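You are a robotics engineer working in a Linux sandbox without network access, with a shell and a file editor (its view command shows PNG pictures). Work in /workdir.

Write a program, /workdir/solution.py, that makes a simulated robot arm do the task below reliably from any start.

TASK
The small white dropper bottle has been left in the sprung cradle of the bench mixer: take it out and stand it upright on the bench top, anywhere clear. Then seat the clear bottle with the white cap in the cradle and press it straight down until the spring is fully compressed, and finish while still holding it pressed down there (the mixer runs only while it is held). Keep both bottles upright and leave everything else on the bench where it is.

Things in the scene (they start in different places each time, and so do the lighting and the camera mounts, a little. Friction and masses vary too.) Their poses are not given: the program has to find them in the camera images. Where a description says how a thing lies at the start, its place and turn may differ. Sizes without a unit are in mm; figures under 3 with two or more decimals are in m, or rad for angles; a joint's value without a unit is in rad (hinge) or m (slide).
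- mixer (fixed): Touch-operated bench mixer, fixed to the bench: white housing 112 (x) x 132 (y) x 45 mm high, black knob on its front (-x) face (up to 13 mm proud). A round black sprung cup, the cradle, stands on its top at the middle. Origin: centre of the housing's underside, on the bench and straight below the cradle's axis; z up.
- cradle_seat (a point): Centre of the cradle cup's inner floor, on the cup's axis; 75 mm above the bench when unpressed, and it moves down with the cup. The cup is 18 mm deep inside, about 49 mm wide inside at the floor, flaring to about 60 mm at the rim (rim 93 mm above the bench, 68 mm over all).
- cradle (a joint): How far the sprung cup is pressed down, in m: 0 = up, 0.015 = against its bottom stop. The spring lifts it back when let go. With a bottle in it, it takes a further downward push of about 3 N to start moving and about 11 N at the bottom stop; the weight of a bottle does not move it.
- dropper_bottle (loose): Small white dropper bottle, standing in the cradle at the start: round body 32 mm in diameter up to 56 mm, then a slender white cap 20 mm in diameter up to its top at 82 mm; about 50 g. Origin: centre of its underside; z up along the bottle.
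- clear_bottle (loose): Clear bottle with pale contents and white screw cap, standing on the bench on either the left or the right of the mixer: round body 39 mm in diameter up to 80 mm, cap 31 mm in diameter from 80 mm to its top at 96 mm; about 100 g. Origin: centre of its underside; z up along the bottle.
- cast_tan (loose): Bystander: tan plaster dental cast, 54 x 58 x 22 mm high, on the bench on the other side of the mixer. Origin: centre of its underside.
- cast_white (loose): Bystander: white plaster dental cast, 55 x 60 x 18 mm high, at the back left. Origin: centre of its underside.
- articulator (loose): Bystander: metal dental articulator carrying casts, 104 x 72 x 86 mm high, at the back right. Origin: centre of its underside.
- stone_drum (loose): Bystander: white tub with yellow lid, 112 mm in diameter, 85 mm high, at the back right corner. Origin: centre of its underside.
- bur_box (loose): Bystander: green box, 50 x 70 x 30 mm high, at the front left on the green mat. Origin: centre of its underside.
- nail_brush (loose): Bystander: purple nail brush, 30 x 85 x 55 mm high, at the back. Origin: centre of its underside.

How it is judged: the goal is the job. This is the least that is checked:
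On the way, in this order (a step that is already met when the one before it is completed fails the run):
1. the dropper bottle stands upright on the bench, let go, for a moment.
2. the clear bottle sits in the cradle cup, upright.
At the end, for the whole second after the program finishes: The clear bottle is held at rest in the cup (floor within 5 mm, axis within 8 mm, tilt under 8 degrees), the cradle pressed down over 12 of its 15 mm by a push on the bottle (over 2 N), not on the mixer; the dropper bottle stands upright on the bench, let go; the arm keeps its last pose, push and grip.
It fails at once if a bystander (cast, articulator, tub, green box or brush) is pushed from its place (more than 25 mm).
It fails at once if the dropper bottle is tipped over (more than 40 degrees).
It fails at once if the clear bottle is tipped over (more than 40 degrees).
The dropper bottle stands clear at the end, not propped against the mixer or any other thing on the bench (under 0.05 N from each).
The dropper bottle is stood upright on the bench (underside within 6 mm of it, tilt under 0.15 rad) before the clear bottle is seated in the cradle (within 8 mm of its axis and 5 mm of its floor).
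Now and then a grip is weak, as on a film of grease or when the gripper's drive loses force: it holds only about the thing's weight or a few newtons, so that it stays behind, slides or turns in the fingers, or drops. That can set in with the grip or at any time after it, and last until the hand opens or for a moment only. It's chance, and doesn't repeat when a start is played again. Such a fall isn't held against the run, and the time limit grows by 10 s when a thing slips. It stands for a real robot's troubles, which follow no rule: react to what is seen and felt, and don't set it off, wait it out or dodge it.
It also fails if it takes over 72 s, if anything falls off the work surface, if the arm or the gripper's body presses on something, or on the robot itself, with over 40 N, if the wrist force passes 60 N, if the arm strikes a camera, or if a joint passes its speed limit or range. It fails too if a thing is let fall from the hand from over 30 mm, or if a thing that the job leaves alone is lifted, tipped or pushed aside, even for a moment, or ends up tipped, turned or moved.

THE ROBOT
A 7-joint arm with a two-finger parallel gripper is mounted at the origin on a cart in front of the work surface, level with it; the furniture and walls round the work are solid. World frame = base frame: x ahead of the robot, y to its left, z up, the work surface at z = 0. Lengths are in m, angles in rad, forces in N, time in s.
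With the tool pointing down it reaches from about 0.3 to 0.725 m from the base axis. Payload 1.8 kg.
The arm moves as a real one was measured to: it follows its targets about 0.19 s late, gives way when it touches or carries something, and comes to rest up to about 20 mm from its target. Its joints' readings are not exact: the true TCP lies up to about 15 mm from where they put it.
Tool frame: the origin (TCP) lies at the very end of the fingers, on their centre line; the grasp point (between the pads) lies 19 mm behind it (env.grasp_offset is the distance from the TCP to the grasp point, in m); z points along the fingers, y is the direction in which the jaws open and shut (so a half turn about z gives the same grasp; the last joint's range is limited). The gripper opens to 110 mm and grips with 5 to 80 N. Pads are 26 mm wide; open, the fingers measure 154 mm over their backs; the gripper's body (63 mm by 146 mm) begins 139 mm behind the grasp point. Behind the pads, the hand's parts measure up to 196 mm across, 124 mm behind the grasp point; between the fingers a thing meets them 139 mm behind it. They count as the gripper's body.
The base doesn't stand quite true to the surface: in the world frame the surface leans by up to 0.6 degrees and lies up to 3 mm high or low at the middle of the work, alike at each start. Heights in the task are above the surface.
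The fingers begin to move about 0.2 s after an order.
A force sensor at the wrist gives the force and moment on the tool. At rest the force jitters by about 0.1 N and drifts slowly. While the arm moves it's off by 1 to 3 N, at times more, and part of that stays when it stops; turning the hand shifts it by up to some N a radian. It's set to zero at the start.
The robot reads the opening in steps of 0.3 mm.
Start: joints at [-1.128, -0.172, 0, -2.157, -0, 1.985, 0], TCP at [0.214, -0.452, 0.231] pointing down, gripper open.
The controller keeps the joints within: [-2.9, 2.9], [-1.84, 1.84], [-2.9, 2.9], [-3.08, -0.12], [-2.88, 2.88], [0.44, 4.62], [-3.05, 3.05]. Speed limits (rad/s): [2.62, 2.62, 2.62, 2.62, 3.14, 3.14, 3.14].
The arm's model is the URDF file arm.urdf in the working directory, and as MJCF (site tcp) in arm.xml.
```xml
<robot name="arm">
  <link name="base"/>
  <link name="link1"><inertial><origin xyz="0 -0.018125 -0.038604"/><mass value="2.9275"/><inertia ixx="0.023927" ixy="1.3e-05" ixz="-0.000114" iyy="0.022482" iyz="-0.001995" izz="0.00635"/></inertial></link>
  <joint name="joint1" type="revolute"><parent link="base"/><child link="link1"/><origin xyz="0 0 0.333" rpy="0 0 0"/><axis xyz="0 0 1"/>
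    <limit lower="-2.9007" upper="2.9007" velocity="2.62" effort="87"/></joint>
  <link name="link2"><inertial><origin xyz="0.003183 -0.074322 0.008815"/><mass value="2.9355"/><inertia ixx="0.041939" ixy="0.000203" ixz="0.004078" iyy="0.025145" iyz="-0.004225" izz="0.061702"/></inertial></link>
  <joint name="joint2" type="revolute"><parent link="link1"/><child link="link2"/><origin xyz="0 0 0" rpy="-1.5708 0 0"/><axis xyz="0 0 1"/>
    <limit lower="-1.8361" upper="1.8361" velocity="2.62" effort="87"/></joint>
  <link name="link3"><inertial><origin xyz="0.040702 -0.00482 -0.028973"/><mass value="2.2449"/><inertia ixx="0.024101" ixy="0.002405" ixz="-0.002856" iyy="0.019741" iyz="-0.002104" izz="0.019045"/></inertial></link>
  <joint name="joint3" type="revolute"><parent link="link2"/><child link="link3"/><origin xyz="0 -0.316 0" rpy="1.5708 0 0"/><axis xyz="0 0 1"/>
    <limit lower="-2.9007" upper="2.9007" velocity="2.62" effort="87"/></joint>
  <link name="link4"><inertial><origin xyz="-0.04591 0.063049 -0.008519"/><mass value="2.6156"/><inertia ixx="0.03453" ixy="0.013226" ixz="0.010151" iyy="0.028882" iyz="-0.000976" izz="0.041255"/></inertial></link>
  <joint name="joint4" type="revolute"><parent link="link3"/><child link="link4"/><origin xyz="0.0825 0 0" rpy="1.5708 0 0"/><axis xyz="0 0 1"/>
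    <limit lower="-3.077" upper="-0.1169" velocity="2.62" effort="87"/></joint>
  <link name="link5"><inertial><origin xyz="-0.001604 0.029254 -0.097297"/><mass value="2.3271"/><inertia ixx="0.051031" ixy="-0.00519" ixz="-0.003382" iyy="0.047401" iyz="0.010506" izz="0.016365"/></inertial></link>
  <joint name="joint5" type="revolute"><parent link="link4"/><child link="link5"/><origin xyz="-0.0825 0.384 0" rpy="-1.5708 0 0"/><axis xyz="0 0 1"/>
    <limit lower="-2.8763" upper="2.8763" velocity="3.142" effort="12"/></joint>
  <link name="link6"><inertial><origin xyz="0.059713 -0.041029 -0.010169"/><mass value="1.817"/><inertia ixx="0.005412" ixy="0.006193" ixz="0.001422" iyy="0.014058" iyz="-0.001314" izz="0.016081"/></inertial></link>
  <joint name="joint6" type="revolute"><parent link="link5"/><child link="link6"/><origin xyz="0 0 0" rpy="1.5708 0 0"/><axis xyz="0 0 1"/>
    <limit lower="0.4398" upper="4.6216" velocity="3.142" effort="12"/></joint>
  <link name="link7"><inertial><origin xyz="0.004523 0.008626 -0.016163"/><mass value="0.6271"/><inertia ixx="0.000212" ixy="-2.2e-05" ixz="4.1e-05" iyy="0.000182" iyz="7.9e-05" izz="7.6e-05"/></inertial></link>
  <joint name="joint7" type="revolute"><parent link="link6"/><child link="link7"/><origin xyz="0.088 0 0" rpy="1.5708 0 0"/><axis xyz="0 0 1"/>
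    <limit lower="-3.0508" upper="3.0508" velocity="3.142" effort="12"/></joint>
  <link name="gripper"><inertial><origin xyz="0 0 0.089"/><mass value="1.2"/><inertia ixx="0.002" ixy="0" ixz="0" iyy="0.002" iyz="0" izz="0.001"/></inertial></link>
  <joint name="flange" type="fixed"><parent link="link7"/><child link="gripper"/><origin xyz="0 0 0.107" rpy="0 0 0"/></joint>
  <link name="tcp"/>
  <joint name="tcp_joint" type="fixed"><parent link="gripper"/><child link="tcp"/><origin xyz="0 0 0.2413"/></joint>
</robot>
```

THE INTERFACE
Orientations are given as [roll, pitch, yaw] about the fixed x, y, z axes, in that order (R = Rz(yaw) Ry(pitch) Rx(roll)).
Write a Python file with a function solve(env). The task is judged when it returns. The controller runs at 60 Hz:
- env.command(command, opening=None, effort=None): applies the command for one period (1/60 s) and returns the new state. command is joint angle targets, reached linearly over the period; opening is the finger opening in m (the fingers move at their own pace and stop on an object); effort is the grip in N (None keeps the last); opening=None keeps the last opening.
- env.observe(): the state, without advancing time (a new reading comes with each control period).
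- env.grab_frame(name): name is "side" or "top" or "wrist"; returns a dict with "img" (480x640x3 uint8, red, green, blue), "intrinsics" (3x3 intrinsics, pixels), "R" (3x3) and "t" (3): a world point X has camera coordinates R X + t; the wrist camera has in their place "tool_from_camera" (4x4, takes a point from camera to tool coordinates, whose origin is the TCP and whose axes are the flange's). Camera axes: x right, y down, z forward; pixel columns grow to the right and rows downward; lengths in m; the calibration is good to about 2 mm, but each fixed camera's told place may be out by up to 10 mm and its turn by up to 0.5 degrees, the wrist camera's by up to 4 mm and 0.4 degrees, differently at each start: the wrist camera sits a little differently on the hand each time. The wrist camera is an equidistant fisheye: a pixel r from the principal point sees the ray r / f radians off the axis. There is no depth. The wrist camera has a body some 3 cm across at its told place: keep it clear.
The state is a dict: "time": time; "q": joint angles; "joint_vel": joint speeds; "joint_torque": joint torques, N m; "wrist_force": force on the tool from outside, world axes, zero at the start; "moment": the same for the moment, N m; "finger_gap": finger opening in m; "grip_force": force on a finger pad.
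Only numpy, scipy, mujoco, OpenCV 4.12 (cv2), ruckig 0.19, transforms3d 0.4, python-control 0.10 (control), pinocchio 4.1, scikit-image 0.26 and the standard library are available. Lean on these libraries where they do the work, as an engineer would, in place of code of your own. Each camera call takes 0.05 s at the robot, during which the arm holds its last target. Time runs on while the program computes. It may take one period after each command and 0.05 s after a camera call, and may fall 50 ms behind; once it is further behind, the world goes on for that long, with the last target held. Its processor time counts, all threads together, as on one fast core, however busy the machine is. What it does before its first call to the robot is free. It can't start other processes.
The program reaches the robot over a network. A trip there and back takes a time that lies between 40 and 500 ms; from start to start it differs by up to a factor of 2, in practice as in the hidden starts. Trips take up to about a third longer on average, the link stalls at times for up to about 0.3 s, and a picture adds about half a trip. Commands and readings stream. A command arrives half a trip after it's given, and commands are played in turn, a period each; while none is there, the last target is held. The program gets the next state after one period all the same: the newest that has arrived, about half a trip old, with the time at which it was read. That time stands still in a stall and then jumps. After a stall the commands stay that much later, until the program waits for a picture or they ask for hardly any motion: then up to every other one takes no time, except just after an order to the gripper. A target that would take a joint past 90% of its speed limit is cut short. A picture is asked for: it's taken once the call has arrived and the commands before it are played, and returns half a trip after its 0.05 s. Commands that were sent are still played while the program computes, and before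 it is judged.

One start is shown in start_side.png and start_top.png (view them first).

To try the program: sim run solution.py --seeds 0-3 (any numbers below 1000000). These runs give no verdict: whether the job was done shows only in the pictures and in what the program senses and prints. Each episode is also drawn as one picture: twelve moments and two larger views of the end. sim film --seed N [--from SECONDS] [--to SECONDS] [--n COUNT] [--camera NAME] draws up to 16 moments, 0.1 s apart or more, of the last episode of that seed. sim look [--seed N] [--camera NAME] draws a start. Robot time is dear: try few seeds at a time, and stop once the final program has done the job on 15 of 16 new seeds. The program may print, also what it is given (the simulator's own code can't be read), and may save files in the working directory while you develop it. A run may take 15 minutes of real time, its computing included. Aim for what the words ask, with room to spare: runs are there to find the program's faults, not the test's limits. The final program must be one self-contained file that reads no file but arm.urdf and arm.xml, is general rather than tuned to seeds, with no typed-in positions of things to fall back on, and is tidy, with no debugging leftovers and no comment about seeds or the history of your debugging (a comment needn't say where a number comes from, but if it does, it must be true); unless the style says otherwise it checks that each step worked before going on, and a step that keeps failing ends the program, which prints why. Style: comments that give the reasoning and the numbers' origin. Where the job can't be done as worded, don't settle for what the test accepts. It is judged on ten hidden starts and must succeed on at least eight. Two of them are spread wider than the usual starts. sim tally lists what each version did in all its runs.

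View /workdir/start_side.png

View /workdir/start_top.png

```bash
cd /workdir; ls -la; cat arm.xml; sim --help; nproc; python -V
```

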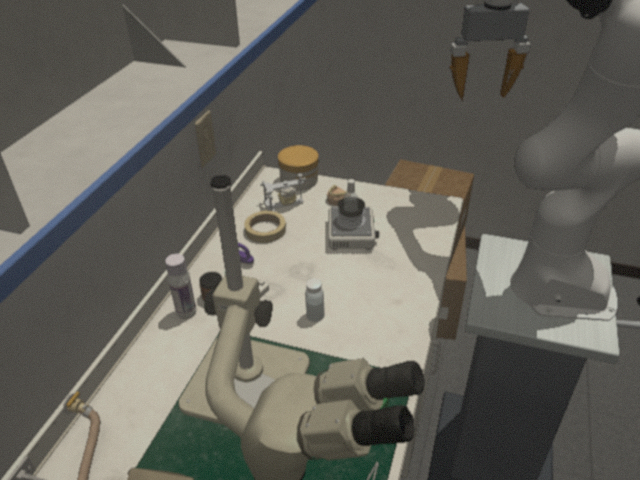

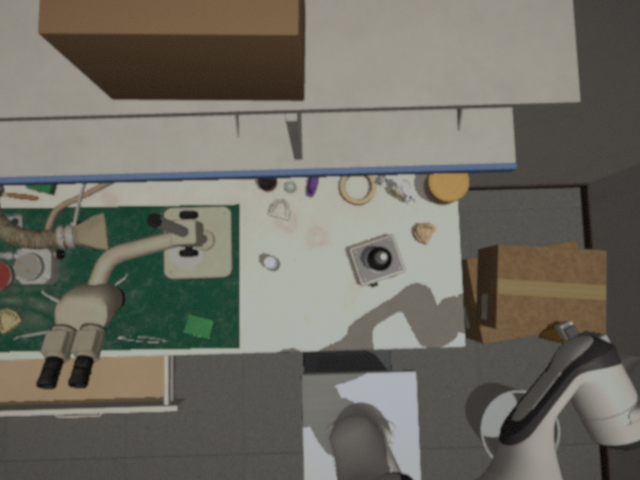

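```text
total 888
drwxr-xr-x  3 agent agent   4096 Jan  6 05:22 .
drwxr-xr-x 23 root  root    4096 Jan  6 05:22 ..
-rw-r--r--  1 agent agent   3548 Jan  1  1970 arm.urdf
-rw-r--r--  1 agent agent   2518 Jan  1  1970 arm.xml
drwxr-xr-x  2 agent agent   4096 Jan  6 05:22 pics
-rw-r--r--  1 agent agent 510563 Jan  1  1970 start_side.png
-rw-r--r--  1 agent agent 376442 Jan  1  1970 start_top.png
<mujoco model="arm">
  <compiler angle="radian" eulerseq="XYZ"/>
  <worldbody>
    <body name="link1" pos="0 0 0.333" euler="0 0 0">
      <joint name="joint1" axis="0 0 1" range="-2.9007 2.9007" armature="0.175"/>
      <inertial pos="0 -0.018125 -0.038604" mass="2.9275" fullinertia="0.023927 0.022482 0.00635 1.3e-05 -0.000114 -0.001995"/>
      <body name="link2" pos="0 0 0" euler="-1.5708 0 0">
        <joint name="joint2" axis="0 0 1" range="-1.8361 1.8361" armature="0.14"/>
        <inertial pos="0.003183 -0.074322 0.008815" mass="2.9355" fullinertia="0.041939 0.025145 0.061702 0.000203 0.004078 -0.004225"/>
        <body name="link3" pos="0 -0.316 0" euler="1.5708 0 0">
          <joint name="joint3" axis="0 0 1" range="-2.9007 2.9007" armature="0.111"/>
          <inertial pos="0.040702 -0.00482 -0.028973" mass="2.2449" fullinertia="0.024101 0.019741 0.019045 0.002405 -0.002856 -0.002104"/>
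          <body name="link4" pos="0.0825 0 0" euler="1.5708 0 0">
            <joint name="joint4" axis="0 0 1" range="-3.077 -0.1169" armature="0.136"/>
            <inertial pos="-0.04591 0.063049 -0.008519" mass="2.6156" fullinertia="0.03453 0.028882 0.041255 0.013226 0.010151 -0.000976"/>
            <body name="link5" pos="-0.0825 0.384 0" euler="-1.5708 0 0">
              <joint name="joint5" axis="0 0 1" range="-2.8763 2.8763" armature="0.0451"/>
              <inertial pos="-0.001604 0.029254 -0.097297" mass="2.3271" fullinertia="0.051031 0.047401 0.016365 -0.00519 -0.003382 0.010506"/>
              <body name="link6" pos="0 0 0" euler="1.5708 0 0">
                <joint name="joint6" axis="0 0 1" range="0.4398 4.6216" armature="0.0313"/>
                <inertial pos="0.059713 -0.041029 -0.010169" mass="1.817" fullinertia="0.005412 0.014058 0.016081 0.006193 0.001422 -0.001314"/>
                <body name="link7" pos="0.088 0 0" euler="1.5708 0 0">
                  <joint name="joint7" axis="0 0 1" range="-3.0508 3.0508" armature="0.0281"/>
                  <inertial pos="0.004523 0.008626 -0.016163" mass="0.6271" fullinertia="0.000212 0.000182 7.6e-05 -2.2e-05 4.1e-05 7.9e-05"/>
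                  <body name="gripper" pos="0 0 0.107" euler="0 0 0">
                    <inertial pos="0 0 0.089" mass="1.2" diaginertia="0.002 0.002 0.001"/>
                    <site name="tcp" pos="0 0 0.2413"/>
                  </body>
                </body>
              </body>
            </body>
          </body>
        </body>
      </body>
    </body>
  </worldbody>
</mujoco>usage: sim [-h] {run,look,film,tally} ...

positional arguments:
  {run,look,film,tally}

options:
  -h, --help            show this help message and exit
4
Python 3.13.15
```

```bash
cd /workdir; sim run --help; sim look --help; sim film --help; sim tally; for s in 1 2 3 4 5 6; do sim look --seed $s --camera top; done; ls pics
```

```text
usage: sim run [-h] [--seeds SEEDS] [--film] program

positional arguments:
  program

options:
  -h, --help     show this help message and exit
  --seeds SEEDS
  --film
usage: sim look [-h] [--seed SEED] [--camera CAMERA]

options:
  -h, --help       show this help message and exit
  --seed SEED
  --camera CAMERA
usage: sim film [-h] [--seed SEED] [--from START] [--to STOP] [--n N]
                [--camera CAMERA]

options:
  -h, --help       show this help message and exit
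  --seed SEED
  --from START
  --to STOP
  --n N
  --camera CAMERA
no runs yet
picture: /workdir/pics/look_1.png
picture: /workdir/pics/look_2.png
picture: /workdir/pics/look_3.png
picture: /workdir/pics/look_4.png
picture: /workdir/pics/look_5.png
picture: /workdir/pics/look_6.png
look_1.png
look_2.png
look_3.png
look_4.png
look_5.png
look_6.png
```

```bash
cd /workdir; for s in 7 8 9 10 11 12; do sim look --seed $s --camera top; done; python -c "
import cv2,numpy as np
ims=[cv2.imread(f'pics/look_{i}.png') for i in range(1,13)]
print(ims[0].shape)
c=[cv2.resize(i[150:370,210:490],None,fx=2,fy=2,interpolation=cv2.INTER_CUBIC) for i in ims]
cv2.imwrite('m.png',np.vstack([np.hstack(c[i:i+3]) for i in range(0,12,3)]))
"
```

View /workdir/m.png

```text
picture: /workdir/pics/look_7.png
picture: /workdir/pics/look_8.png
picture: /workdir/pics/look_9.png
picture: /workdir/pics/look_10.png
picture: /workdir/pics/look_11.png
picture: /workdir/pics/look_12.png
(480, 640, 3)
```

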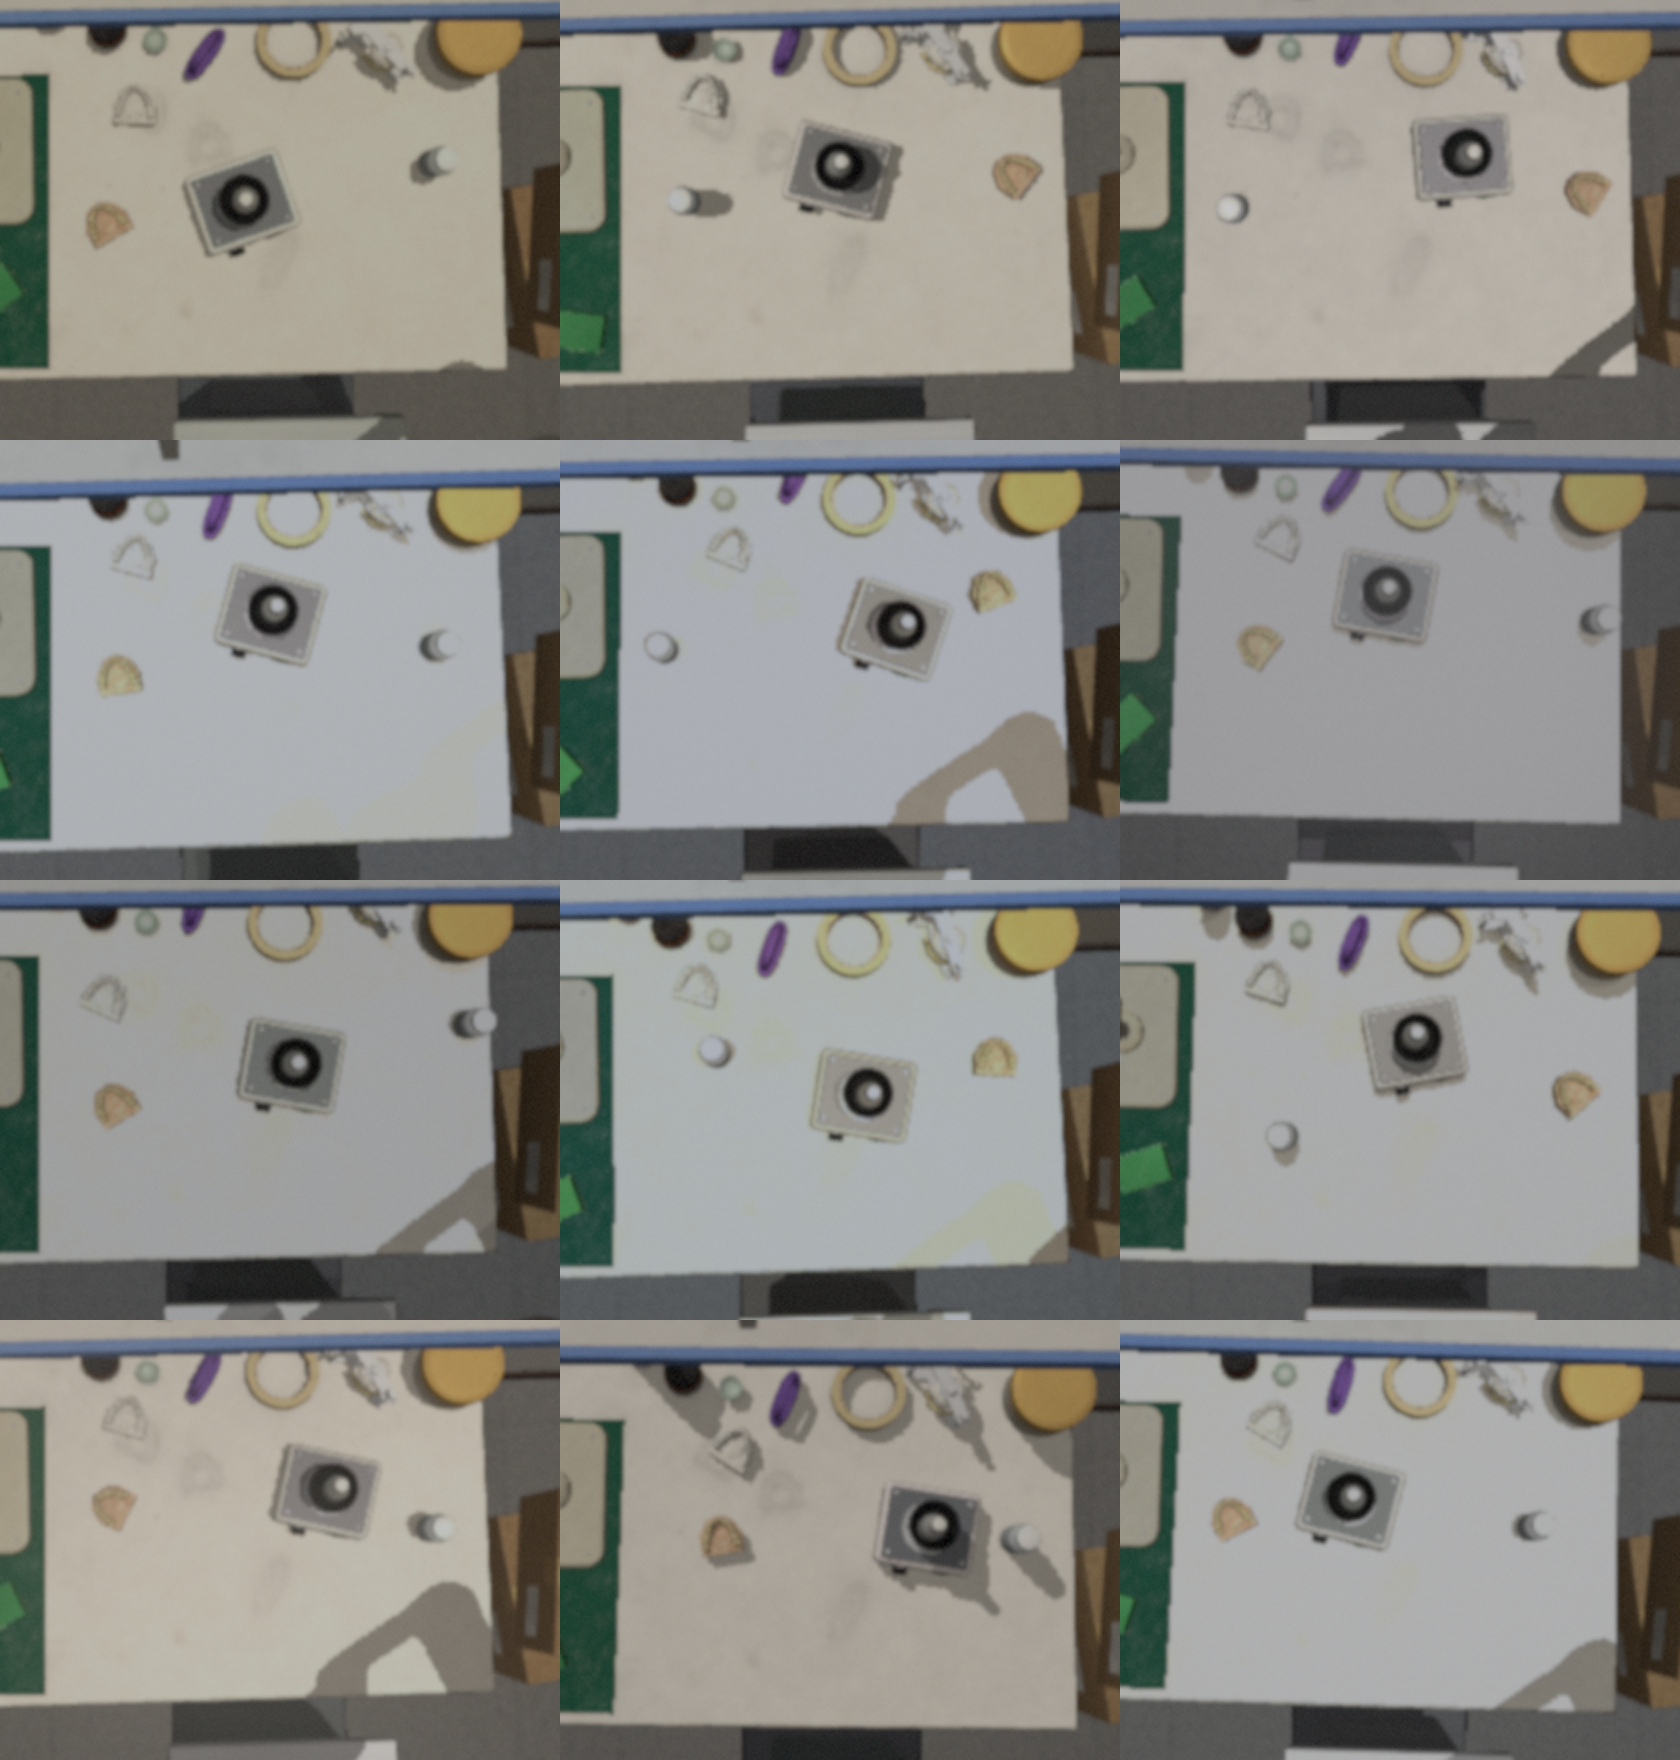

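```bash
cd /workdir; mkdir -p looks; for s in $(seq 1 12); do cp pics/look_$s.png looks/top_$s.png; sim look --seed $s --camera side >/dev/null; cp pics/look_$s.png looks/side_$s.png; done; sim look --seed 1 --camera wrist; python -c "
import cv2,numpy as np
ims=[cv2.imread(f'looks/side_{i}.png') for i in range(1,13)]
c=[cv2.resize(i[140:360,200:480],None,fx=2,fy=2,interpolation=cv2.INTER_CUBIC) for i in ims]
cv2.imwrite('m.png',np.vstack([np.hstack(c[i:i+3]) for i in range(0,12,3)]))
"
```

View /workdir/m.png

View /workdir/pics/look_1.png

```text
picture: /workdir/pics/look_25.png
```

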